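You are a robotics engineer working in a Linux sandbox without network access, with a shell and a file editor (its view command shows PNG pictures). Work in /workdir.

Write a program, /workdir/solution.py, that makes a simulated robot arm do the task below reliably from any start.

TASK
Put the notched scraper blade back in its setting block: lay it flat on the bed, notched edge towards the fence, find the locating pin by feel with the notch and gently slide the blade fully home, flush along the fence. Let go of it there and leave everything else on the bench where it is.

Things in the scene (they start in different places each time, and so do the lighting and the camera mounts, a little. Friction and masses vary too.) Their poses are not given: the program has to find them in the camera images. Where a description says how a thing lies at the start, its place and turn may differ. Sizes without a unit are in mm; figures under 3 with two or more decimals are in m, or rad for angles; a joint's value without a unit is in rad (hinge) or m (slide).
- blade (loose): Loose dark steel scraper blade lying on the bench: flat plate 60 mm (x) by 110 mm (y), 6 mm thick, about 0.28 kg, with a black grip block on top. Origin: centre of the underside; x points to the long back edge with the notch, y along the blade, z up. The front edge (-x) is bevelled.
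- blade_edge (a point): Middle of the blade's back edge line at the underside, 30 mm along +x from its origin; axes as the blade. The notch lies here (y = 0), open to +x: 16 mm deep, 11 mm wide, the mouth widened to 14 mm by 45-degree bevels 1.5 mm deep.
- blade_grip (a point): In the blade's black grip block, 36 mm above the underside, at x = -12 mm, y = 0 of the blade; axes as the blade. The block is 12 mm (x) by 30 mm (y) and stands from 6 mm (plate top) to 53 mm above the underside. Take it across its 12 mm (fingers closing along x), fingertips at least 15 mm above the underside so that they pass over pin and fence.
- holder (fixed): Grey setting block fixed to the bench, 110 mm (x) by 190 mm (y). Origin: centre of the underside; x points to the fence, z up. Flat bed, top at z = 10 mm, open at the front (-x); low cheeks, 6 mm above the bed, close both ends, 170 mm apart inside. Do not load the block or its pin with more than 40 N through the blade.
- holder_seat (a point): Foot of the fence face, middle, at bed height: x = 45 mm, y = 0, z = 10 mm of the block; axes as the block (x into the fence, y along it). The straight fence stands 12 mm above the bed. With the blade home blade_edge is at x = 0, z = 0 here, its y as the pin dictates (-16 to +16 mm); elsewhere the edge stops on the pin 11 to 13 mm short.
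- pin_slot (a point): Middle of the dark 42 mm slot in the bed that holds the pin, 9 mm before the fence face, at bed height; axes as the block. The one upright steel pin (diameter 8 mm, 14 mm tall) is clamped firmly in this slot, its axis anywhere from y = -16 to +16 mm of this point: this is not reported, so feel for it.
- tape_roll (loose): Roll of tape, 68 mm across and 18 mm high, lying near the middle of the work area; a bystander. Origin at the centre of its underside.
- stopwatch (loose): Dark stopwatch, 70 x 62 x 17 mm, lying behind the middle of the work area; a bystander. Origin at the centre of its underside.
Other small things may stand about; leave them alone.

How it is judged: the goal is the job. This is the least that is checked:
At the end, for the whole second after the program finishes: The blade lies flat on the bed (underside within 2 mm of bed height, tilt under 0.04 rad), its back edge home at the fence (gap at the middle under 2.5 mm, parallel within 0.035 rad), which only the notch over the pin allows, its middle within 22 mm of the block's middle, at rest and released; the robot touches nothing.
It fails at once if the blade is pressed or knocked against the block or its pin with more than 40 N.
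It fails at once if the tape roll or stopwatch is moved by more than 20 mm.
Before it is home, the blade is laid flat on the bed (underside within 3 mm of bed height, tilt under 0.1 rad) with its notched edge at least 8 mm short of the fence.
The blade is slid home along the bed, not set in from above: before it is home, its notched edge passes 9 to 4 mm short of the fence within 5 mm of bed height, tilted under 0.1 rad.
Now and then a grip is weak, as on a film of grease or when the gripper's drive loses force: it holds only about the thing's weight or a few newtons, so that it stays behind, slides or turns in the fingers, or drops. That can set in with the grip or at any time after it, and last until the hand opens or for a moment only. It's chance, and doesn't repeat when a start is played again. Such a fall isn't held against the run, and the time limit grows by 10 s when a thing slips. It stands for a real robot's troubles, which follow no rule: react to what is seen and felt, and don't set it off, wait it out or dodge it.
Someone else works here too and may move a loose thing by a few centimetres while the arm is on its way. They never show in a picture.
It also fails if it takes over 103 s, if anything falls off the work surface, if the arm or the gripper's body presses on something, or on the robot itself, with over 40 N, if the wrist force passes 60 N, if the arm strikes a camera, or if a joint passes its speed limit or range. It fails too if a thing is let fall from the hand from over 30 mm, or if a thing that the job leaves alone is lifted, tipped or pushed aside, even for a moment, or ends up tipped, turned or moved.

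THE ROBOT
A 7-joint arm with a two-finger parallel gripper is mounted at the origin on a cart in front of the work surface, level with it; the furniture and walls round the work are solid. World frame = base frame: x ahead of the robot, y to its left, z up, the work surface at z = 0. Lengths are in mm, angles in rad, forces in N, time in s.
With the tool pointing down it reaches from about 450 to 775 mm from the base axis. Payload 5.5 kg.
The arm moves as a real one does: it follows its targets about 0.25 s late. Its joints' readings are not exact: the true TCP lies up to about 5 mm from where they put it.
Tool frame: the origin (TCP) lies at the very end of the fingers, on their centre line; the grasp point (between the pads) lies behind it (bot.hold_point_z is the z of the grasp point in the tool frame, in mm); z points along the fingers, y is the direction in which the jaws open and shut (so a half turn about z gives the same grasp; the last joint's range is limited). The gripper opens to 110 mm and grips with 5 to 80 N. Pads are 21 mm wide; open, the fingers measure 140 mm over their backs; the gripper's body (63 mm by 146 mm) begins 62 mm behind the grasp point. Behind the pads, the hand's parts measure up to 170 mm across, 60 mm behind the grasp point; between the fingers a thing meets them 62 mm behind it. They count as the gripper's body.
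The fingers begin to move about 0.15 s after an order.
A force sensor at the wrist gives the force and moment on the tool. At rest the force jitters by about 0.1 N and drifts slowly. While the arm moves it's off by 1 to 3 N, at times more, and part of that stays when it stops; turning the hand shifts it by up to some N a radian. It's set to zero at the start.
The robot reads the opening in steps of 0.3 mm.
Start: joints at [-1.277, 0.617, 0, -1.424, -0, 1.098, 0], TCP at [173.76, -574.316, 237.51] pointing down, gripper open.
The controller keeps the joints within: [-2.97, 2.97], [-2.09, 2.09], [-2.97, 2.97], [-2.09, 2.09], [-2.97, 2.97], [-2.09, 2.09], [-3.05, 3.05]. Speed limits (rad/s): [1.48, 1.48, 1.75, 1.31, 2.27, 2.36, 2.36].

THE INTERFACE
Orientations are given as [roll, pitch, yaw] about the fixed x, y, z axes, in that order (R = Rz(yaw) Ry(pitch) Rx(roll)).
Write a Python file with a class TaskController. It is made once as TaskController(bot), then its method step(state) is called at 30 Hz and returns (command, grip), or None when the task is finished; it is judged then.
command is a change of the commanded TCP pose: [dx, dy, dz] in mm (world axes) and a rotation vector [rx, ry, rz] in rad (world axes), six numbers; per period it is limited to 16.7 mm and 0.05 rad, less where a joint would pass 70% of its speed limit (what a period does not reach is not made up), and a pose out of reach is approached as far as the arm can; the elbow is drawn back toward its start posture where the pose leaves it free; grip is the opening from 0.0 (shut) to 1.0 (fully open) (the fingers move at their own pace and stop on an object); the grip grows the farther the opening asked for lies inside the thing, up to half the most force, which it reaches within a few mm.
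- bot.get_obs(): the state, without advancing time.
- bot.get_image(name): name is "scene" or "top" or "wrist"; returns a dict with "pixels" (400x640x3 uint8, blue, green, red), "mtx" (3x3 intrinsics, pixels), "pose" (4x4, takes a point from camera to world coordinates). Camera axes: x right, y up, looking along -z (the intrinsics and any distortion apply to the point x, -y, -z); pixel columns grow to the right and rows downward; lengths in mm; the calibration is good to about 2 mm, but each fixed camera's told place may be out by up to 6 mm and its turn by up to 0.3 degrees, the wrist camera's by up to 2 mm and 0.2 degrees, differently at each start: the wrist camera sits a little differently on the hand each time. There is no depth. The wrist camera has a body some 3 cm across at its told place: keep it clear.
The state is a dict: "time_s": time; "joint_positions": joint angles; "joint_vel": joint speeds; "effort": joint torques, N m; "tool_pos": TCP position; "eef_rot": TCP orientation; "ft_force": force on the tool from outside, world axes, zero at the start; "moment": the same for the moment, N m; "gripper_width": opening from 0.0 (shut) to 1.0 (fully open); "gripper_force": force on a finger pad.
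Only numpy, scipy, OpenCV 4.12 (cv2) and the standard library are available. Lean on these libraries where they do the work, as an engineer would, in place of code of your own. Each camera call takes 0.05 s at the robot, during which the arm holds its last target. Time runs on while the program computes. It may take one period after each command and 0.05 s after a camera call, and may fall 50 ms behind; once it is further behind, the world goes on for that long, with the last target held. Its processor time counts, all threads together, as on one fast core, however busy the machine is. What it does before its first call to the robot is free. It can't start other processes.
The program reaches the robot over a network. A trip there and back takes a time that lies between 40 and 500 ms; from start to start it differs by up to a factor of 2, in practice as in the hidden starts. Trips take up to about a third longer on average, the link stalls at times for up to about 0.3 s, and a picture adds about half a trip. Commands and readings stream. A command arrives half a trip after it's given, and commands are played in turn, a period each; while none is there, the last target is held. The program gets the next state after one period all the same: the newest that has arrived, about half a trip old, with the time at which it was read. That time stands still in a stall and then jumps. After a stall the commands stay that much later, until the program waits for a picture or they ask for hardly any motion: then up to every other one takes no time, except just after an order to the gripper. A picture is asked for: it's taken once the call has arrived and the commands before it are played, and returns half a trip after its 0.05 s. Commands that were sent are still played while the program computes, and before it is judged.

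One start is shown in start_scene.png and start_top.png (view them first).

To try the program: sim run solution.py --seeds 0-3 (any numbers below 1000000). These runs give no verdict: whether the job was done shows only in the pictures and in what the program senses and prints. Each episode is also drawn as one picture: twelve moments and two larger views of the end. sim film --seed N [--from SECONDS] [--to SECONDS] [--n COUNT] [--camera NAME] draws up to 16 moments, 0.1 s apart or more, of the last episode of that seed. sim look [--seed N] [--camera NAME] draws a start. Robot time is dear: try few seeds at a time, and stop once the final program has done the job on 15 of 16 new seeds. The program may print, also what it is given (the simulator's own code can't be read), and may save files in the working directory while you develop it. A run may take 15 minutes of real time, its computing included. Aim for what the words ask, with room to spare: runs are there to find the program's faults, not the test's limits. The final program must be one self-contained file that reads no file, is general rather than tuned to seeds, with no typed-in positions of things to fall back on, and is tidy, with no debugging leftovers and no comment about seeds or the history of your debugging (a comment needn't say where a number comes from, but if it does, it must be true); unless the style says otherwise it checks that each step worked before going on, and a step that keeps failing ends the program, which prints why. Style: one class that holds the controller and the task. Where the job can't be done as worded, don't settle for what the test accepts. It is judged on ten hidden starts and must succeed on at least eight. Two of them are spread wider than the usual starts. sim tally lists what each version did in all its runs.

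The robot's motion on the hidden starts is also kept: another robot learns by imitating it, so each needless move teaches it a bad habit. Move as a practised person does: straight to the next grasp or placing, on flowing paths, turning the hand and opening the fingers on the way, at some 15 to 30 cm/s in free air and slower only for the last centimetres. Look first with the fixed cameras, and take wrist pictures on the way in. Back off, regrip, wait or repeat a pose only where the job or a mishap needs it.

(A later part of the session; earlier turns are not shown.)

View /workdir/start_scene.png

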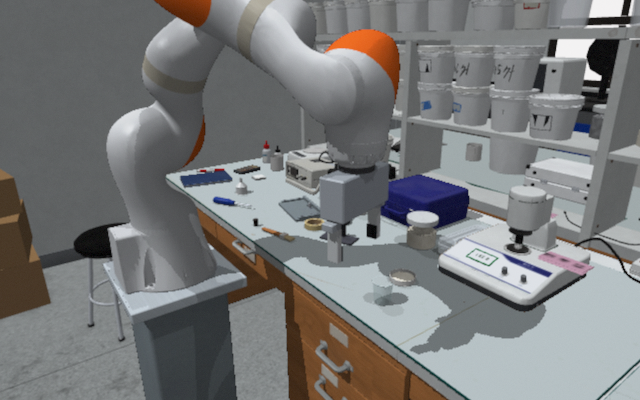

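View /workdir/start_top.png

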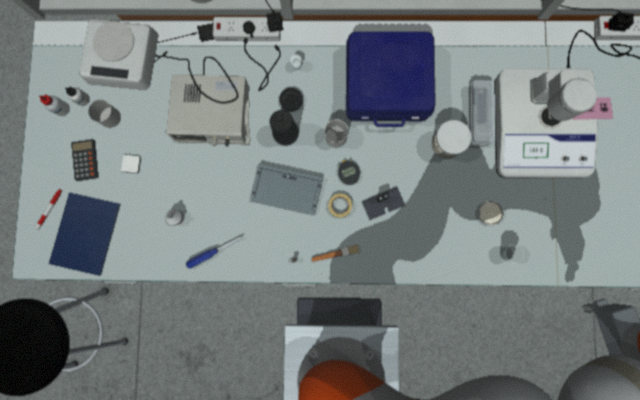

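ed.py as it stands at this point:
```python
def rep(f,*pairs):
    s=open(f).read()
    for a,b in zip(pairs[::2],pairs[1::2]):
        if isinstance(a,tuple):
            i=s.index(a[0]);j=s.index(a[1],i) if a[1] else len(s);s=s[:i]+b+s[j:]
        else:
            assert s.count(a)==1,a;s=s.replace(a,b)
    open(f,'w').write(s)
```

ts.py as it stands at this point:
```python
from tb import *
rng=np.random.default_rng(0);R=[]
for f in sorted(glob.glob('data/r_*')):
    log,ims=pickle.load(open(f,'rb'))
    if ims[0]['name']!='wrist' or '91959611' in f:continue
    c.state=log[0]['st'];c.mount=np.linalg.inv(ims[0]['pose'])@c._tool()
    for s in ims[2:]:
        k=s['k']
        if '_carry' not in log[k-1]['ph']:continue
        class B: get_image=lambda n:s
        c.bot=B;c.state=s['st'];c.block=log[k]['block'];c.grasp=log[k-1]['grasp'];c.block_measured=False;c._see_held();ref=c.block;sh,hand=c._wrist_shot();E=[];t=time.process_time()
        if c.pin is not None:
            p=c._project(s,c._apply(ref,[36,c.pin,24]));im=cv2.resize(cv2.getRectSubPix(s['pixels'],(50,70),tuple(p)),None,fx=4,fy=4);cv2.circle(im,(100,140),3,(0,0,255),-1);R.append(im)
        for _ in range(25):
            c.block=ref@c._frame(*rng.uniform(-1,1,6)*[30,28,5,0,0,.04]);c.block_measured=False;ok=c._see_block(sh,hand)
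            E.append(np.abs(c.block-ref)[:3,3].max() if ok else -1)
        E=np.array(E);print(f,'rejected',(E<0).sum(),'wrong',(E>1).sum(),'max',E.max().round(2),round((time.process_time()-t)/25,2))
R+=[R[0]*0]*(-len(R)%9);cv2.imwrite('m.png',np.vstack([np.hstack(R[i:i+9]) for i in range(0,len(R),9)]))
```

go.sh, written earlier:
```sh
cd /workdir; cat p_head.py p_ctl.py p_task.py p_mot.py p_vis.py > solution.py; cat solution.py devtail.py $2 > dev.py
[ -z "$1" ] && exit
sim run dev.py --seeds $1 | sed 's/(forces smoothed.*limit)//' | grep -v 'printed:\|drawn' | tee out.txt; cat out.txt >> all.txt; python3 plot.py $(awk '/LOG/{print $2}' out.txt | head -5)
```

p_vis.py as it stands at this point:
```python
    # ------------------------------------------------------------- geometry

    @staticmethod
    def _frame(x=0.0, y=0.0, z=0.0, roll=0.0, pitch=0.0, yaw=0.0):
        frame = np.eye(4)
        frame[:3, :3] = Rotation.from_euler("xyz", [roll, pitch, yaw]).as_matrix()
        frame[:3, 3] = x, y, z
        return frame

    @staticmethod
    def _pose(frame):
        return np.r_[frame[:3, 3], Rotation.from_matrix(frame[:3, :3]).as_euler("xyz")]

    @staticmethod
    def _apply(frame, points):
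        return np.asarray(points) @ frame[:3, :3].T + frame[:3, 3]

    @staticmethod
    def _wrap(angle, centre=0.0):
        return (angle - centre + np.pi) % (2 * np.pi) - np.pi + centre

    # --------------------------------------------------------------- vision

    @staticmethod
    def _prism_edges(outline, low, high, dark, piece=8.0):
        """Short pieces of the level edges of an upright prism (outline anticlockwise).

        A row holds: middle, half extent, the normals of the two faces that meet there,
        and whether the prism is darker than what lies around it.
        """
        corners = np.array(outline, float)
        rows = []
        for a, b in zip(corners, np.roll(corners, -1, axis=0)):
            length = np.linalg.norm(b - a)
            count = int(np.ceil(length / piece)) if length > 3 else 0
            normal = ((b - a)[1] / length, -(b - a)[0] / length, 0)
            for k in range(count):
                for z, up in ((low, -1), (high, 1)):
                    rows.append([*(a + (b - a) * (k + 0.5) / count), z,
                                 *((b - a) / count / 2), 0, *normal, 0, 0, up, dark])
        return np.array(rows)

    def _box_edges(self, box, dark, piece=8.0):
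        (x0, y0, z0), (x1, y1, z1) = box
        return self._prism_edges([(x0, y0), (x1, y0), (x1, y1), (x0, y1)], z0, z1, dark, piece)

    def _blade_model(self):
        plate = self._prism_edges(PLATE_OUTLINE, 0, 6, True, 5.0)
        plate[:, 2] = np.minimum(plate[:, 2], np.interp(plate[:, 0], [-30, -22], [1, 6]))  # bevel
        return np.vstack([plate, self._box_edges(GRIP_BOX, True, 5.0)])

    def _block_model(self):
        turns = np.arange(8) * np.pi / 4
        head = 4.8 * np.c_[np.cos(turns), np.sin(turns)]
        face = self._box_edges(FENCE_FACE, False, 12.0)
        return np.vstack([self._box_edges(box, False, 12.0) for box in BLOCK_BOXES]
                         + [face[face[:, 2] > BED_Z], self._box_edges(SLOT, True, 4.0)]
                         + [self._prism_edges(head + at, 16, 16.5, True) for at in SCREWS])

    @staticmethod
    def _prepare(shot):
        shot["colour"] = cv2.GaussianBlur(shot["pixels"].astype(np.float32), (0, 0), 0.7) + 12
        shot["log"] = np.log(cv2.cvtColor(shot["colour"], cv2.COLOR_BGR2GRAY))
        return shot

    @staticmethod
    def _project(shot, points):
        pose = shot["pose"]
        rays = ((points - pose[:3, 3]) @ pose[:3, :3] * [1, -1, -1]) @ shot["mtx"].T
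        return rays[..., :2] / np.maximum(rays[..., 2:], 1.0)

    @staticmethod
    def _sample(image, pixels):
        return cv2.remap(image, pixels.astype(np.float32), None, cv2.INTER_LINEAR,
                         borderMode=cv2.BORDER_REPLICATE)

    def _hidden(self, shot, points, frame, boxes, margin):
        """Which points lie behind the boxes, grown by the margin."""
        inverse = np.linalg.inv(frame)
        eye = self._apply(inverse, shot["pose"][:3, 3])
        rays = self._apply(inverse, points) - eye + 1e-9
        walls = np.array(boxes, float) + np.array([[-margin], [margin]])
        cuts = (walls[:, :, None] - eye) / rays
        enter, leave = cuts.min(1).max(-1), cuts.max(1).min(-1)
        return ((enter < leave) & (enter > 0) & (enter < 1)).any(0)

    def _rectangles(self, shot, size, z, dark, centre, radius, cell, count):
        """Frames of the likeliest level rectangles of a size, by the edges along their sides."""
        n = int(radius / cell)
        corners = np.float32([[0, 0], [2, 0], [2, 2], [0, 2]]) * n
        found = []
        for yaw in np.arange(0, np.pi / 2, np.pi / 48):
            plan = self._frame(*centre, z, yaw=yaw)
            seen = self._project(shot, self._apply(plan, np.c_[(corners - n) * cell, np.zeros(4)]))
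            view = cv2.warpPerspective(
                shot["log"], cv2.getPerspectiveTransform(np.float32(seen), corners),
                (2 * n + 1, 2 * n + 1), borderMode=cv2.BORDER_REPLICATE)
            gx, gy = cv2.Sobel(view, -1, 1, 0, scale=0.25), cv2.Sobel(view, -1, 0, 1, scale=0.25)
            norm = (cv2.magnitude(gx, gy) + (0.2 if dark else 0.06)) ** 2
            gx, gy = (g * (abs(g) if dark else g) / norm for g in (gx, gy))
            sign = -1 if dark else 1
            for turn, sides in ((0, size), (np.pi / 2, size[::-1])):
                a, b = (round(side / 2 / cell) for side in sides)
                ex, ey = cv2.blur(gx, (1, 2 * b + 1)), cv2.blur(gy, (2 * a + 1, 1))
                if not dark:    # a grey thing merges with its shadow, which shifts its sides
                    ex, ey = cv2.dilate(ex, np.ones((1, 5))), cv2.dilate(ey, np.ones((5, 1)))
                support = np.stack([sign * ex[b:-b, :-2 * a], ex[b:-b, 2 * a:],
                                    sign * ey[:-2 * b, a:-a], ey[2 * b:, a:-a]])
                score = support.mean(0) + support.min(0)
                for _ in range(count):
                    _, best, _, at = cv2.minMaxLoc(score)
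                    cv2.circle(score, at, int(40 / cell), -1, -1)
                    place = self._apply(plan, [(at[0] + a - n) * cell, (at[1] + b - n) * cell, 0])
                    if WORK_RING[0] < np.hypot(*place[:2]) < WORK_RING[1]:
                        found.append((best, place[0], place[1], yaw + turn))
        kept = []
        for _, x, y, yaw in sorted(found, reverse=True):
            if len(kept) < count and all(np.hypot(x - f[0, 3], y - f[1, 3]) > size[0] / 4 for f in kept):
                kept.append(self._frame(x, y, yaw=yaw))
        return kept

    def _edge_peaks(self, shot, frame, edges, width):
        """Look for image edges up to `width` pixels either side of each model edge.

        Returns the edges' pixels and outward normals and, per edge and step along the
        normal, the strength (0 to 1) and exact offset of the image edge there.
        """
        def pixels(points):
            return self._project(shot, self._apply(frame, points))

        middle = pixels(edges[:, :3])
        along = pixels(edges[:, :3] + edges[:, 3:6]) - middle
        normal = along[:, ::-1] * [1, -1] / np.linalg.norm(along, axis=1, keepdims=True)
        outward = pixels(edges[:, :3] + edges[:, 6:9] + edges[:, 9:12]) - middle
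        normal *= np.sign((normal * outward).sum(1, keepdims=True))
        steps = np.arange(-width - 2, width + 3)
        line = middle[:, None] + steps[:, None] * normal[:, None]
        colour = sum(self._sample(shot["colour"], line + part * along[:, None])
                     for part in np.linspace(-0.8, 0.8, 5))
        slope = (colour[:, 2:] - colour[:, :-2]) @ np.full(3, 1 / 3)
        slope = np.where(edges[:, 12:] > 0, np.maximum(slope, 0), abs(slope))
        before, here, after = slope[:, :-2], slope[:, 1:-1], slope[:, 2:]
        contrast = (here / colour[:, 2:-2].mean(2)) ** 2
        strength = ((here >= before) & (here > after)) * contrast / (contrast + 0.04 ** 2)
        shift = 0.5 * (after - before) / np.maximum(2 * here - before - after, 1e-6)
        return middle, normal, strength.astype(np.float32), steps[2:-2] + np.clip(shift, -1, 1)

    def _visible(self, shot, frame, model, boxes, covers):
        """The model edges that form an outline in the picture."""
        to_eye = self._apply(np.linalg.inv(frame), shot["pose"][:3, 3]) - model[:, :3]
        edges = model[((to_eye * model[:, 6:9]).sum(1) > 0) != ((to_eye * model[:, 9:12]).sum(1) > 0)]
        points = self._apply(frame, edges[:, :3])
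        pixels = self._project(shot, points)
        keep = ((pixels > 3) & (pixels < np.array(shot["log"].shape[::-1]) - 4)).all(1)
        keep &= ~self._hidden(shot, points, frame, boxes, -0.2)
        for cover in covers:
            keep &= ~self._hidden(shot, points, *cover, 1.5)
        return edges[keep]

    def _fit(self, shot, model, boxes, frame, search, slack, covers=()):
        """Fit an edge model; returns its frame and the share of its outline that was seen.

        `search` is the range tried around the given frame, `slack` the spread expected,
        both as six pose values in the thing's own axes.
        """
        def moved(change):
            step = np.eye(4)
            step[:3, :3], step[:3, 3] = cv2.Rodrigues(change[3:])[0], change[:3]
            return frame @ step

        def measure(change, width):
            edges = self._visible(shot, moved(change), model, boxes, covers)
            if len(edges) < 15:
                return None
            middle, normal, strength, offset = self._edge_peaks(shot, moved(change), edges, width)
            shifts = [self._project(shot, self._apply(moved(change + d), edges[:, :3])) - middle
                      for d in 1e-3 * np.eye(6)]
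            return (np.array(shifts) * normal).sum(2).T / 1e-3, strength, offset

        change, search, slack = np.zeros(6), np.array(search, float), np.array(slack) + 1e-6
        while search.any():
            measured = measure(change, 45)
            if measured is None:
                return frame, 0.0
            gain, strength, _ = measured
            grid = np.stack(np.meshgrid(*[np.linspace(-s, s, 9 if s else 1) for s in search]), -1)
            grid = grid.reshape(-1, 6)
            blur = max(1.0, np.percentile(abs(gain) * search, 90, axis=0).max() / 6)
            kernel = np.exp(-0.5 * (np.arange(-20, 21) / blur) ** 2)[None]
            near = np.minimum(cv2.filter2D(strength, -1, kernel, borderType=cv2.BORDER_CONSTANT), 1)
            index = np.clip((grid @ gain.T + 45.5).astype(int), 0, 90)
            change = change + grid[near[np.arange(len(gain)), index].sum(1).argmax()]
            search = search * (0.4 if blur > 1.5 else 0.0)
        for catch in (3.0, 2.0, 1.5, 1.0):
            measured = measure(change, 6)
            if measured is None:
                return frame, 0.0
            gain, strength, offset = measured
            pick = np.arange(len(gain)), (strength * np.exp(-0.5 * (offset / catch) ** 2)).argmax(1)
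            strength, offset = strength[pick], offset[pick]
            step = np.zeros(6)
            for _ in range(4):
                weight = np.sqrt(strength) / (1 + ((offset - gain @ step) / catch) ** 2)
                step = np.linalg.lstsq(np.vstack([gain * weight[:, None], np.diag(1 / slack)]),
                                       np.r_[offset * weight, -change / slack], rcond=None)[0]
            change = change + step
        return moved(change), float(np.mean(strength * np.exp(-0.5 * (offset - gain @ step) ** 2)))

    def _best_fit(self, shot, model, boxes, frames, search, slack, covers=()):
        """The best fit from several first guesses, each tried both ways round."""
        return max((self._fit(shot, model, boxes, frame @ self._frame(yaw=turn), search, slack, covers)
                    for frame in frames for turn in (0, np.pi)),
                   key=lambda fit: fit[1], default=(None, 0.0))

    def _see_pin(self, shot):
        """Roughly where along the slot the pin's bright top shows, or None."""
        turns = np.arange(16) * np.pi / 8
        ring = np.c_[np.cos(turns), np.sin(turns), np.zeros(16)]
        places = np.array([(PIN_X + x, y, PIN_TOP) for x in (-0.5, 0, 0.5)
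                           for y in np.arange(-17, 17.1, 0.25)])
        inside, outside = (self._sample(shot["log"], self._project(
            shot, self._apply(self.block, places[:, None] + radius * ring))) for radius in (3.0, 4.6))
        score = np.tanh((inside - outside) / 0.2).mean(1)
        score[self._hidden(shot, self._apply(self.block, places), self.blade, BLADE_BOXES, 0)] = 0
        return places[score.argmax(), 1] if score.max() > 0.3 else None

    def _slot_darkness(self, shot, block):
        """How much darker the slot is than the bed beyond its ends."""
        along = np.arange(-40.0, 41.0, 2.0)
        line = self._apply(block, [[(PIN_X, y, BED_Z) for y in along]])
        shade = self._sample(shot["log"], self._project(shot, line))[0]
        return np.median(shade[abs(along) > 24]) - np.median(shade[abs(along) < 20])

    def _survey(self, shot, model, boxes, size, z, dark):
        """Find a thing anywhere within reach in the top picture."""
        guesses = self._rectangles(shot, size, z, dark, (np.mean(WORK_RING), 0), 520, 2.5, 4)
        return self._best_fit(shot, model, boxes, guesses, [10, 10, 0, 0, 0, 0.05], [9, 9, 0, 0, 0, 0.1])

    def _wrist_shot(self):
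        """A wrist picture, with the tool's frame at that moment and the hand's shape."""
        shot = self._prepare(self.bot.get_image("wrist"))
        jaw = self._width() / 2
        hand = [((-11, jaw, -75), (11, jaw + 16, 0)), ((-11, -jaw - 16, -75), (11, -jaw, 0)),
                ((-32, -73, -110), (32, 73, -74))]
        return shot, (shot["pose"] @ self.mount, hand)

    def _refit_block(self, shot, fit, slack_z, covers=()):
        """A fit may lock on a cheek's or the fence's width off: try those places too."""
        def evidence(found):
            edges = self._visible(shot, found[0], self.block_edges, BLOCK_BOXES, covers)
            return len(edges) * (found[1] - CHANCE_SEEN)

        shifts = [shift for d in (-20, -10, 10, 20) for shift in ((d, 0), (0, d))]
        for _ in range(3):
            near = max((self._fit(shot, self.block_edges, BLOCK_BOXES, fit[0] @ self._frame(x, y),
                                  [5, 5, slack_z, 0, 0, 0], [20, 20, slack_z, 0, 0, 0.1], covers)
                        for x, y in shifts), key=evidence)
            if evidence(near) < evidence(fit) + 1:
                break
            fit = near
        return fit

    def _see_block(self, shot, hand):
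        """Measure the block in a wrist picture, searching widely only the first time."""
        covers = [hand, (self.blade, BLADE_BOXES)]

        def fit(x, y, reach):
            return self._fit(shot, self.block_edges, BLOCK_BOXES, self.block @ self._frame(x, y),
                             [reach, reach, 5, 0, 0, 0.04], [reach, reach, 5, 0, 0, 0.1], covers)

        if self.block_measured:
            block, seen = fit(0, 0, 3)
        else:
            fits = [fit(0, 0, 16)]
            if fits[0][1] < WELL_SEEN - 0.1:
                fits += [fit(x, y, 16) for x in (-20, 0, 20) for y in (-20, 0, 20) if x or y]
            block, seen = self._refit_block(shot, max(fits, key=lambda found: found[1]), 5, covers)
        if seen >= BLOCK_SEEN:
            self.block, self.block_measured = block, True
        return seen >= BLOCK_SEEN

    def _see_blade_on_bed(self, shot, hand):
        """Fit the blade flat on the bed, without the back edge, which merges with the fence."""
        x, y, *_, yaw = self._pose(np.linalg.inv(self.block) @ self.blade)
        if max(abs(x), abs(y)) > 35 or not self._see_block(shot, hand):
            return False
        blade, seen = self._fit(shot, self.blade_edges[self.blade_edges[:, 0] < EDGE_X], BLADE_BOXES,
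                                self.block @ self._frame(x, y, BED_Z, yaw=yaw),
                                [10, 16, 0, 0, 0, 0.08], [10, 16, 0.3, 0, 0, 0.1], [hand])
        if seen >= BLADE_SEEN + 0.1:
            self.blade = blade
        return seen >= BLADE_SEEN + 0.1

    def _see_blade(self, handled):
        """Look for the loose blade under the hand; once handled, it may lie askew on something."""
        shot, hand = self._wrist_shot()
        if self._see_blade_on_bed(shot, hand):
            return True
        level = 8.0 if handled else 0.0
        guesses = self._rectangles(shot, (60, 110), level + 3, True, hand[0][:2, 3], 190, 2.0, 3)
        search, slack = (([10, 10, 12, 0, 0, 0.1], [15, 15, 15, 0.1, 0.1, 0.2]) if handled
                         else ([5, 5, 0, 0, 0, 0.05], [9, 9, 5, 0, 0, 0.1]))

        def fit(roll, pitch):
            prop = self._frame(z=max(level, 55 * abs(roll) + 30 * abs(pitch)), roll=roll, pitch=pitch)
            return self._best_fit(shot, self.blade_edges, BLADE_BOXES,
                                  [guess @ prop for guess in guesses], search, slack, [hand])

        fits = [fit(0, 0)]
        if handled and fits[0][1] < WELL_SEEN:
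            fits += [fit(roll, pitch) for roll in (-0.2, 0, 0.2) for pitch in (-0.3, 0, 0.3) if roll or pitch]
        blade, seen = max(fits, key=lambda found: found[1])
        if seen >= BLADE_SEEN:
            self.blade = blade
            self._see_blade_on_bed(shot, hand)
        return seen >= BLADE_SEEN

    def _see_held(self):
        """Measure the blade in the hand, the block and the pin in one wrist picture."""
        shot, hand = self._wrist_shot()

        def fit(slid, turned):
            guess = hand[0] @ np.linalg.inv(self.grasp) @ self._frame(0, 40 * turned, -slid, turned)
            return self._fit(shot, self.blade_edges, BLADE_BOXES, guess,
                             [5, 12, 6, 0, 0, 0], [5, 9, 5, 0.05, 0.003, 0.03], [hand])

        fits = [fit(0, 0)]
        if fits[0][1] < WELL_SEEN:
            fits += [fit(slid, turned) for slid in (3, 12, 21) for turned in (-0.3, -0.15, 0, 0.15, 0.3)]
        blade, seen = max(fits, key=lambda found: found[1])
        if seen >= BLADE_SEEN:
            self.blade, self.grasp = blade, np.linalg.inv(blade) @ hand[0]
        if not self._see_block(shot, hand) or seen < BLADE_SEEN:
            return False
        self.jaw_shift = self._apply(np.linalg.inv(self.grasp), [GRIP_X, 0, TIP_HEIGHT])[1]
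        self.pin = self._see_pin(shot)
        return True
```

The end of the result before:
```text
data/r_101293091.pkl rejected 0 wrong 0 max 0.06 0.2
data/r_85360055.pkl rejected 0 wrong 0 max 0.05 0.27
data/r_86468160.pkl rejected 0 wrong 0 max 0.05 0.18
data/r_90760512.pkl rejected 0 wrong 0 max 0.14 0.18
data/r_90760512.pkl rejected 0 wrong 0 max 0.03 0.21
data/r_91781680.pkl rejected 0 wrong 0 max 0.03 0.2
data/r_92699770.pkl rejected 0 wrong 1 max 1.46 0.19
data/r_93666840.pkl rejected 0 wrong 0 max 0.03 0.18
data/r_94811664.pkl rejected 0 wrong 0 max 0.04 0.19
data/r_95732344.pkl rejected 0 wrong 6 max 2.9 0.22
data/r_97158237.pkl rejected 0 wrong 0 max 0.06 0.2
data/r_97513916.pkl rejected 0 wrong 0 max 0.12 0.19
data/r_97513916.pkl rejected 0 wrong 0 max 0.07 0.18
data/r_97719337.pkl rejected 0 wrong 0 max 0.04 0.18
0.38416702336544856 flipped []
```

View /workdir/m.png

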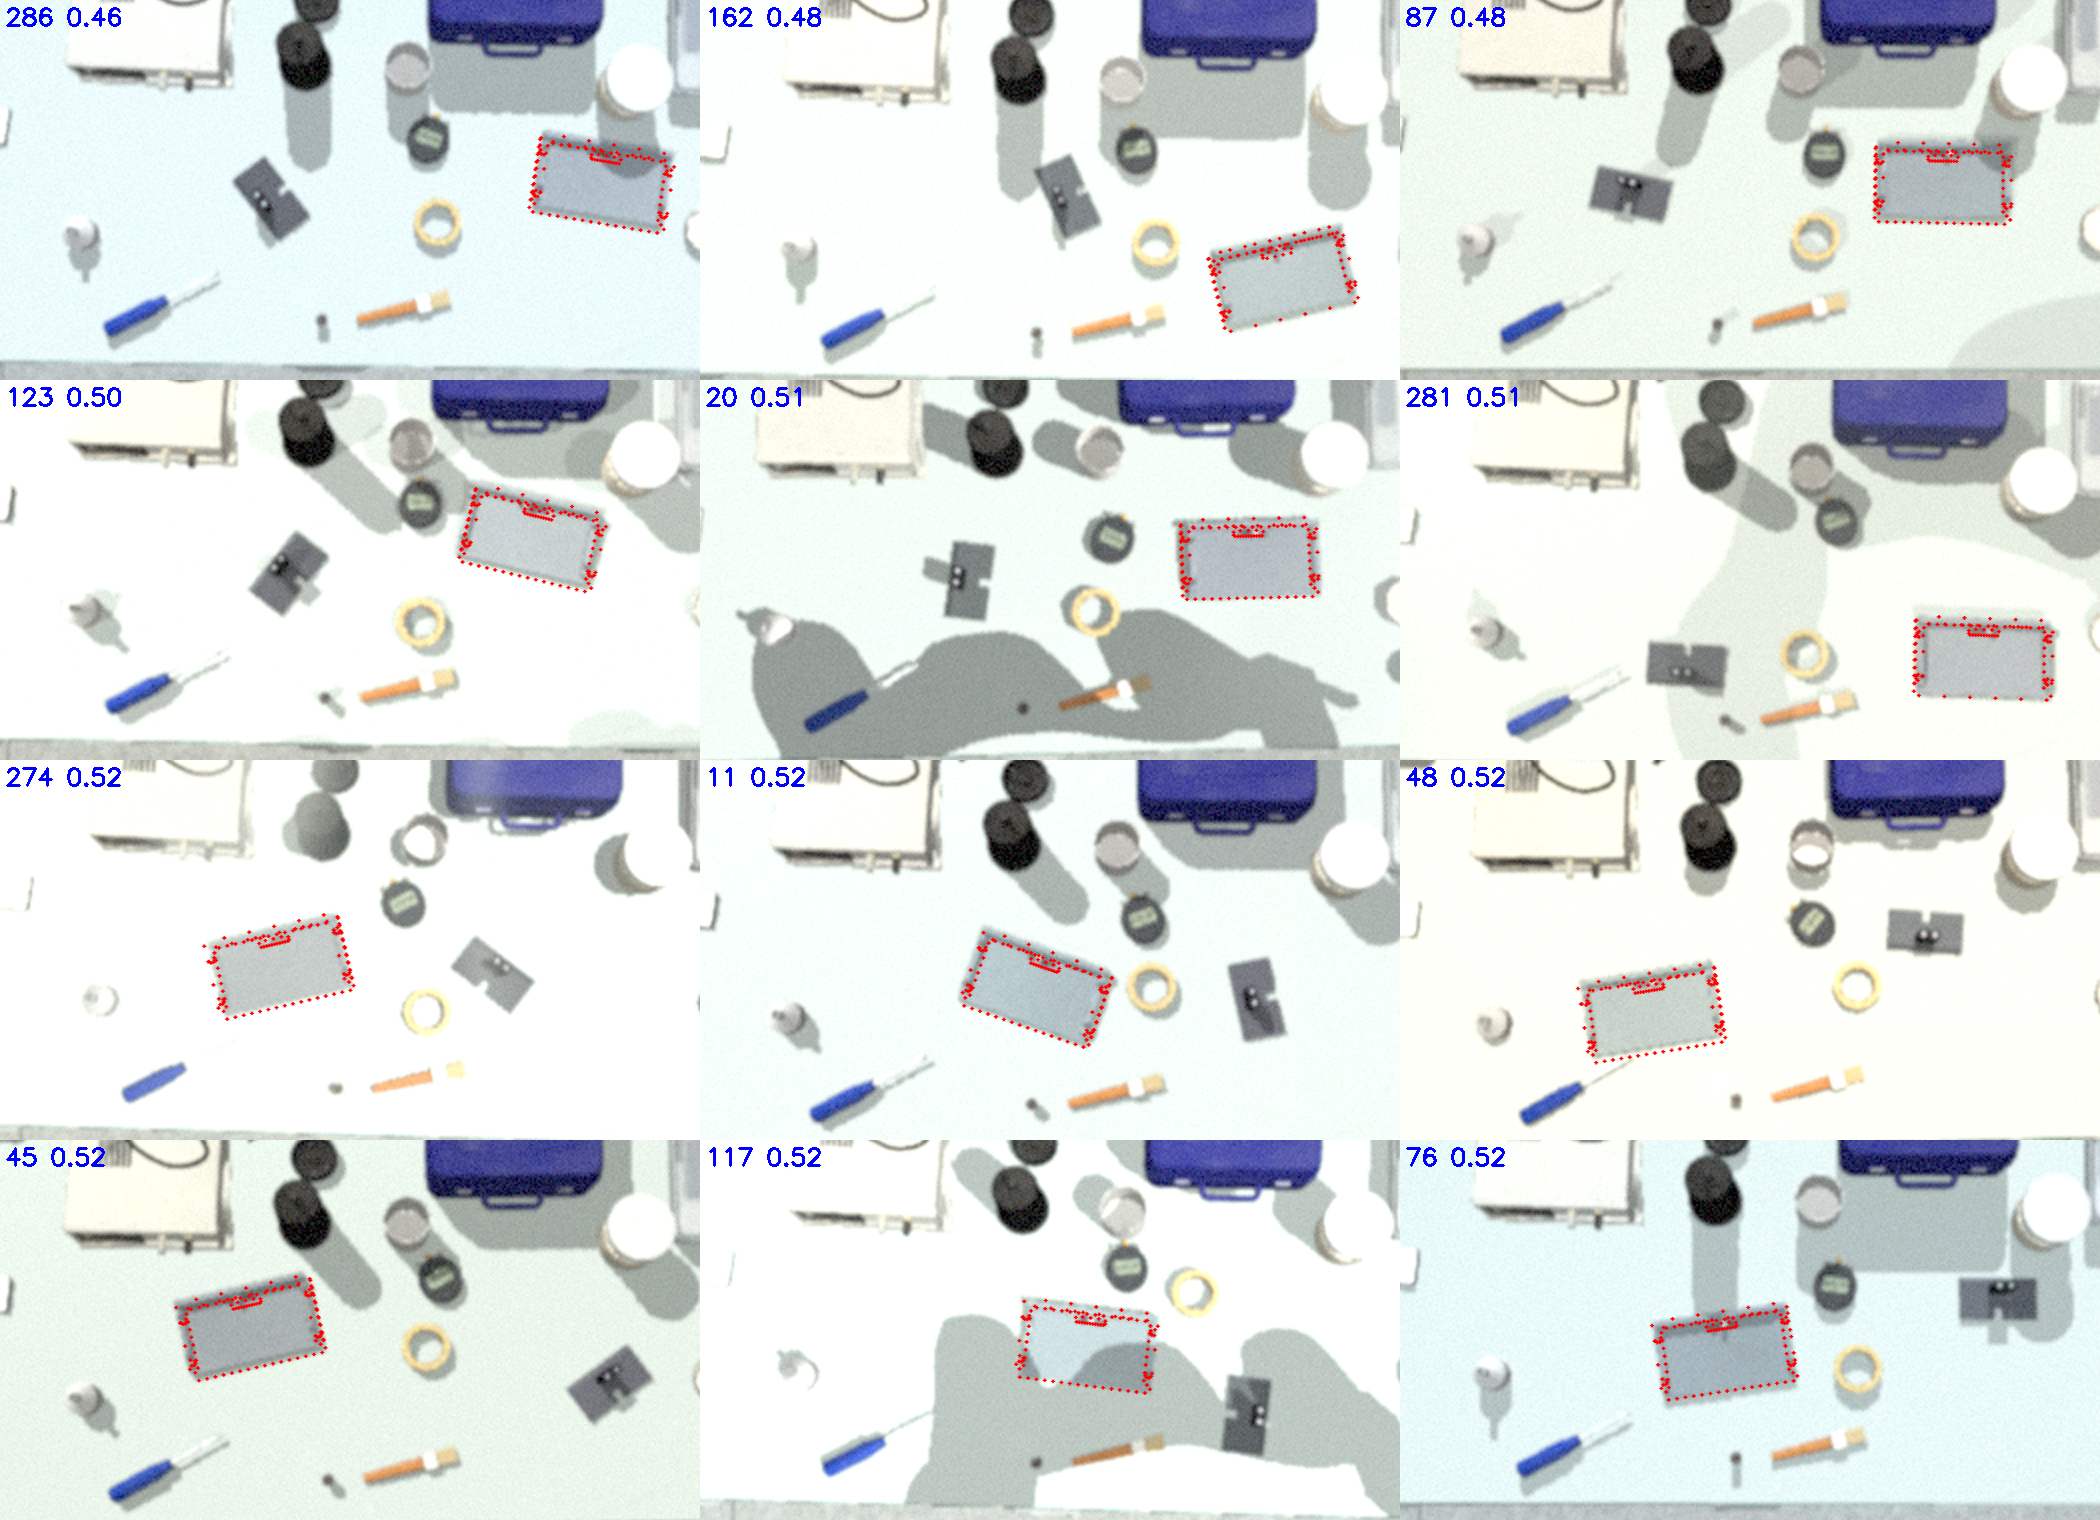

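```bash
cd /workdir; python3 - <<'E'
from ed import rep
rep('p_vis.py','shifts = [shift','shifts = [(0, 0)] + [shift')
E
bash go.sh; OMP_NUM_THREADS=1 python3 ts.py | awk '{print $3,$5,$7}' | xargs; (cat f0.py; echo "MODE='sweep'") > f.py; bash go.sh 111 f.py; bash go.sh 274; bash go.sh 286
python3 -c "
import pickle,numpy as np,cv2,re
log,_=pickle.load(open(re.findall('data/\S+',open('out.txt').read())[0],'rb'))
t=np.array([l['st']['time_s'] for l in log]);P=np.array([l['st']['tool_pos'] for l in log]);T=np.arange(0,t[-1],.2)
Q=np.array([np.interp(T,t,p) for p in P.T]).T;print(np.round(np.linalg.norm(np.diff(Q,axis=0),axis=1)/.2).astype(int))"; cp $(ls -t pics/film*286.png | head -1) m.png
```

View /workdir/m.png

```bash
cd /workdir; sed -n '1,/--- geometry/p' solution.py
```

```text
0 0 0.06 0 0 0.05 0 0 0.05 0 0 0.04 0 0 0.03 0 0 0.03 0 0 0.03 0 0 0.03 0 0 0.04 0 0 0.04 0 0 0.06 0 0 0.12 0 0 0.07 0 0 0.04
seed 111: ran (23.82 s, 0.52 s of it while the program computed)
  peaks : {'wrist_N': 17.17, 'joint_speed': 0.41}
    blade t=3.6 True [0.949 0.675] [] [ 514.091 -132.31    -1.345    0.       0.       0.449]
    held t=7.6 True q 0.92 0.82 G [-11.307   0.115  27.077   3.141  -0.01    1.572] pin -10.0
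    touch t=10.6 [-1.068 -1.491 11.968] [-0.124  0.399  2.779]
    notch t=12.4 [ 2.911 -8.221 11.874] err 1.78
    Attempt 1: the blade slipped out of the fingers
    blade t=13.9 True [] [0.801 0.898] seat [11.694 -5.74   0.027  0.     0.001]
    touch t=16.6 [-0.811 -1.758  9.914] [-0.059 -0.377  4.569]
    notch t=18.5 [ 3.024 -9.735 10.117] err 0.27
    fence t=20.9 [15.001 -9.737  9.836] [-4.992 -0.071  5.231]
    blade t=22.2 True [] [0.814 0.86 ] seat [-0.059 -9.683  0.074  0.     0.   ]
    The blade is home.
    LOG data/r_91959611.pkl
1 run
seed 274: ran (19.06 s, 0.48 s of it while the program computed)
  peaks : {'wrist_N': 10.07, 'joint_speed': 0.49}; upsets: ['blade was moved 27 mm at 2.9 s']
    blade t=3.6 True [0.872 0.643] [] [ 508.14  -109.403   -2.337   -0.      -0.       2.505]
    held t=8.5 True q 0.92 0.74 G [-11.683   0.061  27.749   3.141   0.003   1.571] pin 11.75
    touch t=11.5 [-1.048  3.217 10.884] [-0.082 -0.467  3.131]
    notch t=13.1 [ 2.875 11.635 10.931] err -0.11
    fence t=15.9 [14.7   11.614 10.627] [-6.241 -0.078  5.001]
    blade t=17.4 True [] [0.804 0.81 ] seat [ 0.171 12.68   0.033  0.     0.   ]
    The blade is home.
    LOG data/r_95211419.pkl
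1 run
seed 286: ran (21.36 s, 0.51 s of it while the program computed)
  peaks : {'wrist_N': 7.86, 'joint_speed': 0.39}
    blade t=5.2 True [0.875 0.589] [] [500.782 210.533  -1.53    0.      0.     -0.899]
    held t=10.0 True q 0.93 0.71 G [-12.58   -0.365  27.843  -3.141   0.003  -1.571] pin -11.0
    touch t=13.5 [-1.045 -2.511 10.926] [-0.535 -0.299  2.977]
    notch t=15.8 [  3.659 -12.172  10.813] err -1.17
    fence t=18.4 [ 15.718 -12.153  10.573] [-4.776 -0.385  2.741]
    blade t=19.7 True [] [0.684 0.684] seat [  0.72  -11.933   0.136   0.      0.001]
    The blade is home.
    LOG data/r_99807157.pkl
1 run
[  0   0   0   0   0   0  10  91 215 271 283 284 282 213 242 271 276 276
 275 273 272 270 269 267 262 209  57  55   4   7  62 109  70  20   3   1
   0   9  66 108  90 186 257 276 280 282 283 284 263 156  27  27   7   2
  27  78  89  46  11   2   2   2   2   2   2   2   2   1   1   5   7   4
   1   1   1   2   8  10   9   9   8   7   6   6   6   6   6   6   6   6
   2   1   1   3   1   2  42 104]
<string>:3: SyntaxWarning: invalid escape sequence '\S'
```

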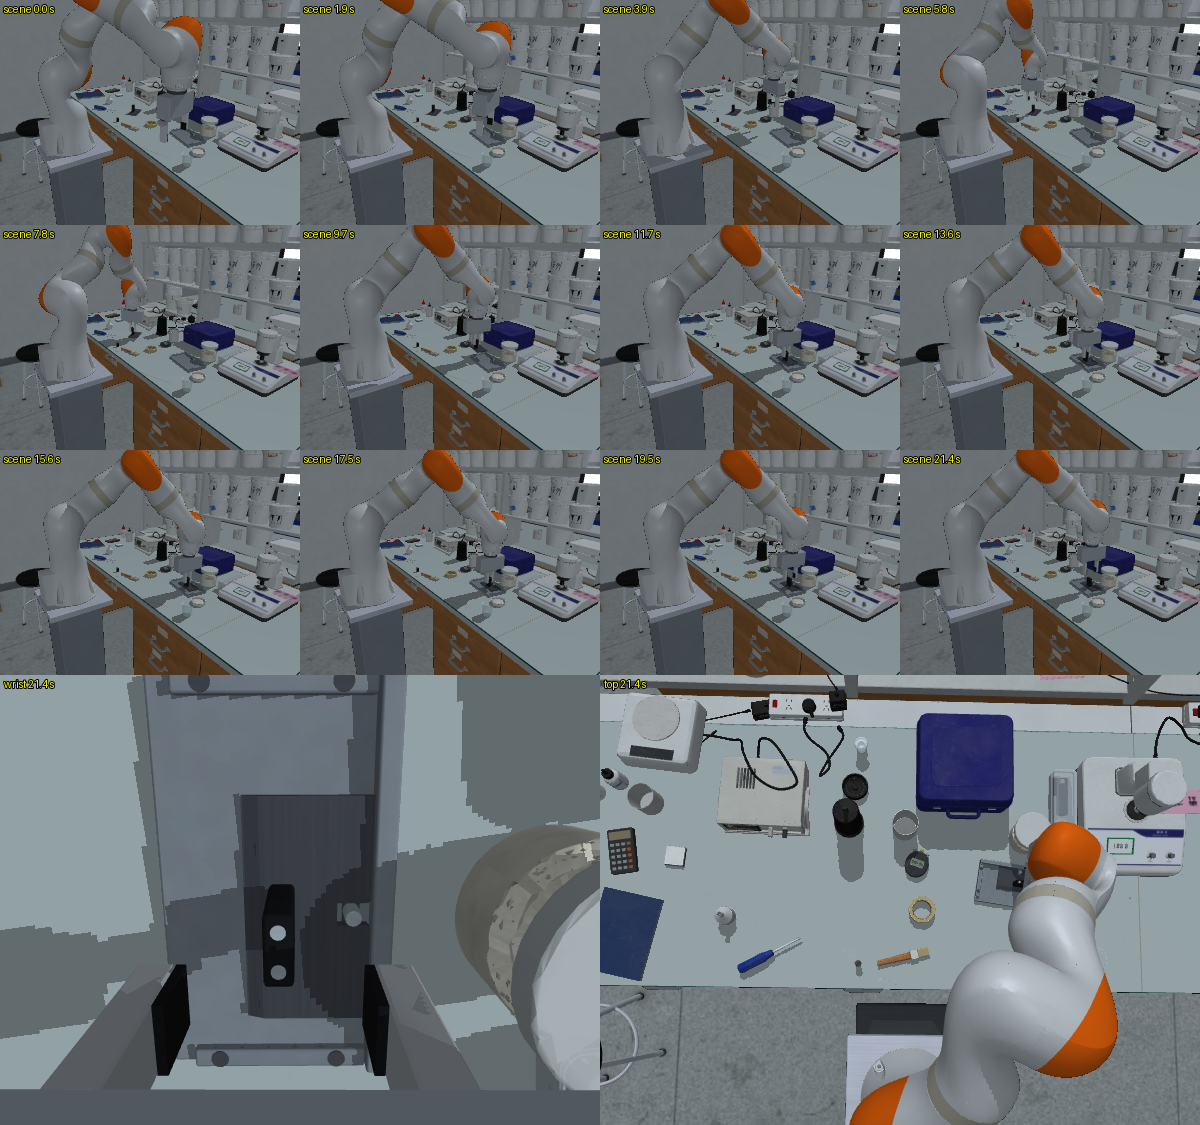

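```text
"""Put the notched scraper blade back in its setting block.

The top camera finds blade and block roughly; the wrist camera measures them by
fitting edge models.  The blade is laid on the bed, brought against the pin, moved
along it until the notch is felt, and slid home.  Units: mm, rad, N, s.
A pose is [x, y, z, roll, pitch, yaw]; a frame is its 4x4 matrix.
"""
from collections import deque

import cv2
import numpy as np
from scipy.optimize import least_squares
from scipy.spatial.transform import Rotation

DT = 1 / 30

# Shapes.  A box is (low corner, high corner) in the frame of its owner.
PLATE_OUTLINE = [(-30, -55), (30, -55), (30, -7), (28.5, -5.5), (14, -5.5),
                 (14, 5.5), (28.5, 5.5), (30, 7), (30, 55), (-30, 55)]
PLATE_BOXES = [((-30, -55, 0), (-22, 55, 1)), ((-22, -55, 0), (14, 55, 6)),
               ((14, -55, 0), (30, -5.5, 6)), ((14, 5.5, 0), (30, 55, 6))]
GRIP_BOX = ((-18, -15, 6), (-6, 15, 52))
BLADE_BOXES = PLATE_BOXES + [GRIP_BOX]
BLOCK_BOXES = [((-55, -95, 0), (55, 95, 10)), ((45, -95, 10), (55, 95, 22)),
               ((-44, -95, 10), (45, -85, 16)), ((-44, 85, 10), (45, 95, 16))]
FENCE_FACE = ((45, -85, 10), (45.01, 85, 22))
SLOT = ((32, -21, 10), (40, 21, 10))
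SCREWS = [(x, y) for x in (-30, 30) for y in (-90, 90)]
EDGE_X, GRIP_X = 30.0, -12.0                        # in the blade
FENCE_X, BED_Z, PIN_X, PIN_TOP = 45.0, 10.0, 36.0, 24.0   # in the block
PIN_GAP = 13.0          # edge to fence when the edge stands on the pin
PIN_RANGE = 16.0        # the pin's farthest place from the middle
FACING_BIAS = 0.1       # in doubt, the block's open front is taken to face the robot
WORK_RING = (340.0, 780.0)      # distances from the base at which things are looked for

# Arm and hand.
FULL_OPENING = 110.0
WRIST_LENGTH = 284.0    # wrist centre to TCP
WRIST_NEAREST = 414.0   # the elbow does not fold further than this
TWIST_RANGE, TWIST_LIMIT = 2.6, 2.9     # turn of the last joint: planned, and at most
SPEED, TURN_SPEED, RAMP = 290.0, 1.3, 0.55

# Handling.
TIP_HEIGHT = 28.0       # fingertips above the blade's underside
HOVER = 52.0            # rise above the grasp for looking and carrying
WIDE, CLEAR = 56.0, 30.0            # openings for looking and for passing the grip block
FIRM, LIGHT = 7.0, 11.5             # openings for carrying and for work against the block
LOOK_GAP, LAY_GAP = 39.0, 16.0      # edge to fence when looking and when laying down
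LAY_HEIGHT = 3.4        # from here down the bed is felt for
BLADE_SEEN, BLOCK_SEEN = 0.55, 0.5      # least share of an outline that a fit must find
WELL_SEEN = 0.75        # a fit this good needs no further guesses
CHANCE_SEEN = 0.35      # clutter alone gives a fit about this good
ATTEMPTS = 5

# Contact.  Commands lead the measured position only so far, so that the force
# stays bounded however late the readings are.
DOWN_LEAD, PUSH_LEAD, SWEEP_LEAD = 0.65, 2.8, 4.0
BED_STIFFNESS, PUSH_STIFFNESS = 28.0, 7.0   # N/mm
HAND_GIVE = 0.05        # mm/N of yield towards the fence that the joints do not report
REST_FORCE, PUSH_FORCE, FELT_FORCE, ALARM_FORCE = 2.5, 8.0, 4.2, 28.0
SLIDE_SPEED = 10.0
PIN_ASIDE = 8.5         # the search starts this far beside the pin, on the plain edge
NOTCH_AHEAD = 5.0       # travel left to the notch's middle once the push gives way


class Mishap(Exception):
    """A step went wrong in a way that a fresh grasp may mend."""


class Failure(Exception):
    """The job cannot go on."""


class TaskController:
    def __init__(self, bot):
        cv2.setNumThreads(1)
        self.bot = bot
        self.blade_edges, self.block_edges = self._blade_model(), self._block_model()
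        self.state = self.target = self.mount = None
        self.forces, self.squeeze = deque(maxlen=12), deque(maxlen=5)
        self.tare = np.zeros(3)     # wrist force with the blade hanging free
        self.opening = FULL_OPENING
        self.stale = False          # the reading is the same as in the last period
        self.blade = self.block = self.pin = None
        self.block_measured = False     # by the wrist camera
        self.grasp = None           # tool frame in the blade's frame
        self.jaw_shift = None       # where the wrist camera sees the middle of the jaws
        self.aim = None             # commanded place of the blade in the block's frame
        self.holding = False
        self.vain_sweeps = 0
        self.job = self._job()

    def step(self, state):
        self.stale = self.state is not None and state["time_s"] == self.state["time_s"]
        self.state = state
        if not self.stale:
            self.forces.append(state["ft_force"])
            self.squeeze.append(state["gripper_force"])
        if self.target is None:
            self.target = np.r_[state["tool_pos"], np.pi, state["eef_rot"][1:]]
        before = self.target
        try:
            next(self.job)
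        except StopIteration:
            return None
        except Failure as why:
            print(f"Stopped: {why}")
            return None
        turn = Rotation.from_euler("xyz", self.target[3:]) * Rotation.from_euler("xyz", before[3:]).inv()
        return np.r_[self.target[:3] - before[:3], turn.as_rotvec()], self.opening / FULL_OPENING

    # ----------------------------------------------------------------- task

    def _job(self):
        self._look_over_bench()
        for attempt in range(ATTEMPTS):
            try:
                if attempt:
                    yield from self._recover()
                if not self._is_home():
                    in_place = self._is_on_bed() and self.jaw_shift is not None
                    yield from self._pick(LIGHT if in_place else FIRM, handled=attempt > 0)
                    if not in_place:
                        yield from self._carry()
                    yield from self._seat()
                    yield from self._let_go()
                    yield from self._find_blade_again()
                if not self._is_home():
                    raise Mishap("the blade is not home")
                print("The blade is home.")
                return
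            except Mishap as why:
                print(f"Attempt {attempt + 1}: {why}")
        raise Failure(f"the blade is not home after {ATTEMPTS} attempts")

    def _look_over_bench(self):
        self.mount = np.linalg.inv(self.bot.get_image("wrist")["pose"]) @ self._tool()
        shot = self._prepare(self.bot.get_image("top"))
        block, seen = self._survey(shot, self.block_edges, BLOCK_BOXES, (110, 190), 12, False)
        block, seen = self._refit_block(shot, (block, seen), 0)
        if seen < CHANCE_SEEN:
            raise Failure("the setting block is not in the top picture")
        self.block = max((block, block @ self._frame(yaw=np.pi)),
                         key=lambda frame: self._slot_darkness(shot, frame) + FACING_BIAS * frame[0, 0])
        self._find_blade_from_above(shot)

    def _find_blade_from_above(self, shot):
        self.blade, seen = self._survey(shot, self.blade_edges, BLADE_BOXES, (60, 110), 4, True)
        if seen < BLADE_SEEN:
            raise Failure("the blade is not seen lying upright on the bench")

    def _seating(self):
        """The blade in the block: gap to the fence, y, height over the bed, tilt, skew."""
        x, y, z, roll, pitch, yaw = self._pose(np.linalg.inv(self.block) @ self.blade @ self._frame(EDGE_X))
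        return FENCE_X - x, y, z - BED_Z, np.hypot(roll, pitch), abs(yaw)

    def _is_on_bed(self):
        gap, y, height, tilt, skew = self._seating()
        return -3 < gap < 40 and abs(y) < 27 and abs(height) < 4 and tilt < 0.06 and skew < 0.12

    def _is_home(self):
        gap, _, _, _, skew = self._seating()
        return self._is_on_bed() and gap < 1.5 and skew < 0.022

    def _blade_at(self, gap, y, height):
        """Frame of the blade standing square to the fence."""
        return self.block @ self._frame(FENCE_X - EDGE_X - gap, y, BED_Z + height)

    def _choose_grasp(self):
        """The way round that needs least turning, leaning only if the base is too near."""
        def cost(option):
            lean, grasp = option
            frames = [self.blade @ grasp, self._blade_at(LAY_GAP, 0, 0) @ grasp]
            pick, place = (self._twist(self._tool_pose(frame)) for frame in frames)
            return (abs(pick - self._twist(self.target)) + 1.5 * abs(place - pick) + 20 * abs(lean)
                    + 100 * (max(abs(pick), abs(place)) > TWIST_RANGE)
                    + sum(max(0.0, 15 - self._elbow_room(frame)) for frame in frames))

        centring = self._frame(y=-(self.jaw_shift or 0.0))
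        options = [(lean, self._frame(GRIP_X, 0, TIP_HEIGHT, np.pi, lean, side * np.pi / 2) @ centring)
                   for side in (-1, 1) for lean in np.linspace(-0.2, 0.2, 9)]
        self.grasp = min(options, key=cost)[1]

    def _pick(self, grip, handled):
        self._choose_grasp()
        hover = self._frame(z=HOVER) @ self.blade @ self.grasp
        away = self._tool_pose(hover) - self.target
        if np.linalg.norm(away[:2]) > 45 or np.linalg.norm(away[3:]) > 0.6:
            yield from self._move(hover, WIDE, upright=away[2] > 20)
            yield from self._arrive(30)
            heading = self.blade[:3, 0]
            if not self._see_blade(handled):
                raise Mishap("the blade is not where it was")
            if heading @ self.blade[:3, 0] < np.cos(0.2):
                self._choose_grasp()
        yield from self._move(self._frame(z=-0.8) @ self.blade @ self.grasp, CLEAR, upright=True)
        yield from self._arrive(3.5)
        # Stop short: the tail of the descent would press the gripped blade down.
        self.target = self.target + [0, 0, 0.8, 0, 0, 0]
        yield from self._close(grip)

    def _close(self, grip):
        """Close on the grip block, and once more if the grip is felt to be weak."""
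        for again in (False, True):
            if again:
                yield from self._let_go()
            self.opening = grip
            firm = yield from self._until(lambda: self._width() < 13 and self.squeeze[-1] > 10, 1.2)
            if not 10 < self._width() < 14:
                raise Mishap("the fingers missed the grip block")
            if firm:
                break
        else:
            raise Mishap("the grip stays weak")
        self.squeeze.extend([self.squeeze[-1]] * self.squeeze.maxlen)
        self.holding = True

    def _carry(self):
        """Take the blade to above the bed and see how it and the block lie."""
        height = HOVER - BED_Z + max(0.0, self.blade[2, 3] - BED_Z)
        aside = -12 * self.grasp[1, 0]      # towards the camera's side, to keep that cheek in view
        yield from self._move(self._blade_at(LOOK_GAP, aside, height) @ self.grasp, upright=True)
        for within in (15, 1.5):
            yield from self._arrive(within)
            if self._see_held():
                return
        if not self.block_measured:
            raise Failure("the wrist camera does not find the setting block")
        raise Mishap("blade and block are not both seen")

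    def _seat(self):
        gap, y, height, *_ = self._seating()
        if self._is_on_bed() and gap < PIN_GAP - 2:
            self.aim = np.array([FENCE_X - EDGE_X - gap, y, BED_Z + height])
            self.tare = self.forces[0] - [0, 0, REST_FORCE]    # read before the fingers closed
        else:
            if self.pin is None or self.vain_sweeps > 1:
                first, last = -PIN_RANGE - PIN_ASIDE, PIN_RANGE
            else:
                way = np.copysign(1, self.pin)
                first, last = self.pin - way * PIN_ASIDE, self.pin + way * 3
            yield from self._lay_down(first)
            yield from self._feel_for_pin(last)
        yield from self._slide_home()

    def _let_go(self):
        self.holding = False
        self.opening = max(self.opening, CLEAR)
        if not (yield from self._until(lambda: self._width() > 15, 2.0)):
            raise Failure("the hand does not open")

    def _recover(self):
        """Give way, put down what is still held, and find the blade again."""
        if not self.holding:
            self.opening = WIDE
        level = self.state["tool_pos"][2] + 1
        while self.target[2] < level - 0.1:
            self.target = self.target + [0, 0, min(level - self.target[2], SPEED * DT), 0, 0, 0]
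            yield
        if self.holding and self._seating()[2] > 25:
            self.opening = LIGHT
            yield from self._move(self._blade_at(30, 0, 20) @ self.grasp)
            yield from self._touch_down(30, 0, 20)
        yield from self._let_go()
        yield from self._find_blade_again()

    def _find_blade_again(self):
        """Rise over where the blade last was and look; failing that, ask the top camera."""
        for height in (HOVER + 10, HOVER + 130):
            x, y, _ = self._apply(self.blade, [GRIP_X, 0, TIP_HEIGHT])
            over = self._frame(x, y, TIP_HEIGHT + height, *self.target[3:])
            yield from self._move(over, WIDE, upright=True)
            yield from self._arrive(15)
            if self._see_blade(handled=True):
                return
        aside = self._frame(yaw=-np.copysign(0.8, self.target[1]))
        yield from self._move(aside @ self._frame(*self.target))
        yield from self._arrive(20)
        self._find_blade_from_above(self._prepare(self.bot.get_image("top")))

    # -------------------------------------------------------------- contact

    def _felt(self):
        """The held blade's place and the contact force on it, in the block's axes."""
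        blade = np.linalg.inv(self.block) @ self._tool() @ np.linalg.inv(self.grasp)
        return blade[:3, 3], ((self.forces[-1] + self.forces[-2]) / 2 - self.tare) @ self.block[:3, :3]

    def _send_aim(self):
        self.target = self._tool_pose(self.block @ self._frame(*self.aim) @ self.grasp)
        yield from self._tick()

    def _lay_down(self, y):
        """Lay the blade on the bed, easing the grip so that it would slip before it overloads the block."""
        yield from self._move(self._blade_at(LAY_GAP, y, LAY_HEIGHT) @ self.grasp, LIGHT, speed=SPEED / 2)
        yield from self._touch_down(LAY_GAP, y, LAY_HEIGHT)
        if abs(self._seating()[2]) > LAY_HEIGHT + 1:
            raise Mishap("the bed was not felt where it was seen")

    def _touch_down(self, gap, y, height):
        """Sink until the bed takes the blade's weight."""
        self.aim = np.array([FENCE_X - EDGE_X - gap, y, BED_Z + height])
        for _ in range(round((height + 5) / DT)):
            self.tare = np.median(self.forces, axis=0)
            place, force = self._felt()
            slow = place[2] - self.aim[2] < 2 * DOWN_LEAD
            if force[2] > (REST_FORCE if slow else 3 * REST_FORCE) or place[2] < BED_Z - LAY_HEIGHT:
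                self.aim[2] = place[2] + (force[2] - 2 * REST_FORCE) / BED_STIFFNESS
                return
            self.aim[2] = min(self.aim[2], place[2] - DOWN_LEAD)
            yield from self._send_aim()

    def _slide(self, force):
        """One period along the bed, keeping the blade lightly down on it."""
        if not self.stale:
            self.aim[2] += 1.2 * DT * (force[2] - REST_FORCE) / BED_STIFFNESS
        yield from self._send_aim()

    def _push(self, stop_gap):
        """One period towards the fence, easing off near the gap where a stop is due.

        The blade gives way sideways, so that the notch's bevels can guide it.
        Returns the gap and the resisting force.
        """
        place, force = self._felt()
        gap = FENCE_X - EDGE_X - place[0]
        lead = PUSH_FORCE / PUSH_STIFFNESS + HAND_GIVE * force[0]
        if -force[0] < FELT_FORCE:
            lead = np.clip(gap - stop_gap + 0.7, lead, PUSH_LEAD)
        self.aim[0] = min(self.aim[0] + SLIDE_SPEED * DT, place[0] + lead)
        if not self.stale:
            self.aim[1] += 0.3 * DT * (force[1] - np.clip(force[1], -1.5, 1.5))
        yield from self._slide(force)
        return gap, -force[0]

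    def _feel_for_pin(self, last):
        """Bring the edge against the pin, then move along it until the push gives way."""
        for _ in range(round(5 / DT)):
            gap, resistance = yield from self._push(PIN_GAP)
            if gap < PIN_GAP - 1.8:     # the notch has met the pin straight away
                return
            if resistance > FELT_FORCE and gap < PIN_GAP + 1.5:
                break
        else:
            raise Mishap("the blade sticks short of the pin")
        way = np.sign(last - self.aim[1])
        for _ in range(round(10 / DT)):
            place, force = self._felt()
            resistance = max(resistance, -force[0])
            if -force[0] < 0.4 * resistance:
                notch = place[1] + way * NOTCH_AHEAD
                steps = int(abs(notch - self.aim[1]) / (SLIDE_SPEED * DT)) + 2
                for self.aim[1] in np.linspace(self.aim[1], notch, steps)[1:]:
                    yield from self._slide(self._felt()[1])
                return
            if way * (place[1] - last) > 0:
                break
            if abs(self.aim[1] - place[1]) < SWEEP_LEAD:
                self.aim[1] += way * SLIDE_SPEED * DT
            yield from self._slide(force)
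        self.vain_sweeps += 1
        raise Mishap("the notch was not felt")

    def _slide_home(self):
        """Push until the fence is felt; the picture after letting go has the last word."""
        for _ in range(round(7 / DT)):
            gap, resistance = yield from self._push(0.0)
            if gap < -2 or (gap < 1.0 and resistance > FELT_FORCE):
                return
        raise Mishap("the blade sticks short of the fence")

    # --------------------------------------------------------------- motion

    def _tool(self):
        return self._frame(*self.state["tool_pos"], *self.state["eef_rot"])

    def _width(self):
        return self.state["gripper_width"] * FULL_OPENING

    def _tool_pose(self, frame):
        """Pose of a downward tool frame, its yaw on the turn that the last joint allows."""
        pose = self._pose(frame)
        pose[3] = self._wrap(pose[3], np.pi)
        pose[5] = self._wrap(pose[5], np.arctan2(pose[1], pose[0]) + np.pi)
        return pose

    @staticmethod
    def _twist(pose):
        """Turn of the last joint, near enough."""
        return np.arctan2(pose[1], pose[0]) + np.pi - pose[5]

    def _elbow_room(self, frame):
        """How much nearer the base the wrist could still come."""
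        return np.hypot(*self._apply(frame, [0, 0, -WRIST_LENGTH])[:2]) - WRIST_NEAREST

    def _tick(self):
        """Send one command; notice a lost blade or a hard contact."""
        yield
        if self.holding:
            if self._width() < 10 or np.mean(self.squeeze) < 0.4:
                self.holding = False
                raise Mishap("the blade slipped out of the fingers")
            if self.squeeze[-1] > 0.8:
                self.blade = self._tool() @ np.linalg.inv(self.grasp)
        if not self.stale and len(self.forces) > 1:
            if np.linalg.norm(self.forces[-2]) <= ALARM_FORCE < np.linalg.norm(self.forces[-1]):
                raise Mishap("the hand met something")

    def _until(self, condition, patience):
        for _ in range(round(patience / DT)):
            if condition():
                return True
            yield from self._tick()
        return False

    @staticmethod
    def _profile(cruise):
        """Shares of a move per period, for one that would last `cruise` at full speed."""
        ramp = min(RAMP, np.sqrt(cruise * RAMP))
        steps = np.convolve(np.ones(int(max(cruise, ramp) / DT) + 1), np.hanning(int(ramp / DT) + 3)[1:-1])
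        return steps / steps.sum()

    def _move(self, frame, opening=None, upright=False, speed=SPEED):
        """Move on an arc about the base, setting the fingers on the way.

        An upright move rises before it goes across, or goes across before it sinks,
        with the corner rounded.
        """
        start, goal = (np.r_[np.hypot(*p[:2]), np.arctan2(p[1], p[0]), p[2:]]
                       for p in (self.target, self._tool_pose(frame)))
        goal[0] -= min(0.0, self._elbow_room(frame))
        goal[5] = goal[1] + np.pi + np.clip(goal[5] - goal[1] - np.pi, -TWIST_LIMIT, TWIST_LIMIT)
        across = goal - start
        rise = across[2] if upright else 0.0
        across[2] -= rise
        length = np.linalg.norm(across[:3] * [1, max(start[0], goal[0]), 1])
        turn = max(np.linalg.norm(across[3:]), abs(across[5] - across[1]))
        level = self._profile(max(length / speed, turn / TURN_SPEED))
        vertical = self._profile(1.5 * abs(rise) / speed)
        lead = int(0.6 * len(vertical))
        count = max(len(level) + lead, len(vertical))
        level = np.pad(level, (lead, count - lead - len(level)))
        vertical = np.pad(vertical, (0, count - len(vertical)))
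        if rise < 0:
            level, vertical = level[::-1], vertical[::-1]
        openings = np.interp(np.arange(count) + 1, [0, 0.65 * count], [self.opening, opening or self.opening])
        for done, risen, self.opening in zip(np.cumsum(level), np.cumsum(vertical), openings):
            radius, bearing, z, *angles = start + done * across
            self.target = np.r_[radius * np.cos(bearing), radius * np.sin(bearing), z + risen * rise, angles]
            yield from self._tick()

    def _arrive(self, within):
        near = yield from self._until(
            lambda: np.linalg.norm(self.state["tool_pos"] - self.target[:3]) < within, 2.0)
        if not near:
            raise Mishap("the arm did not arrive")

    # ------------------------------------------------------------- geometry
```

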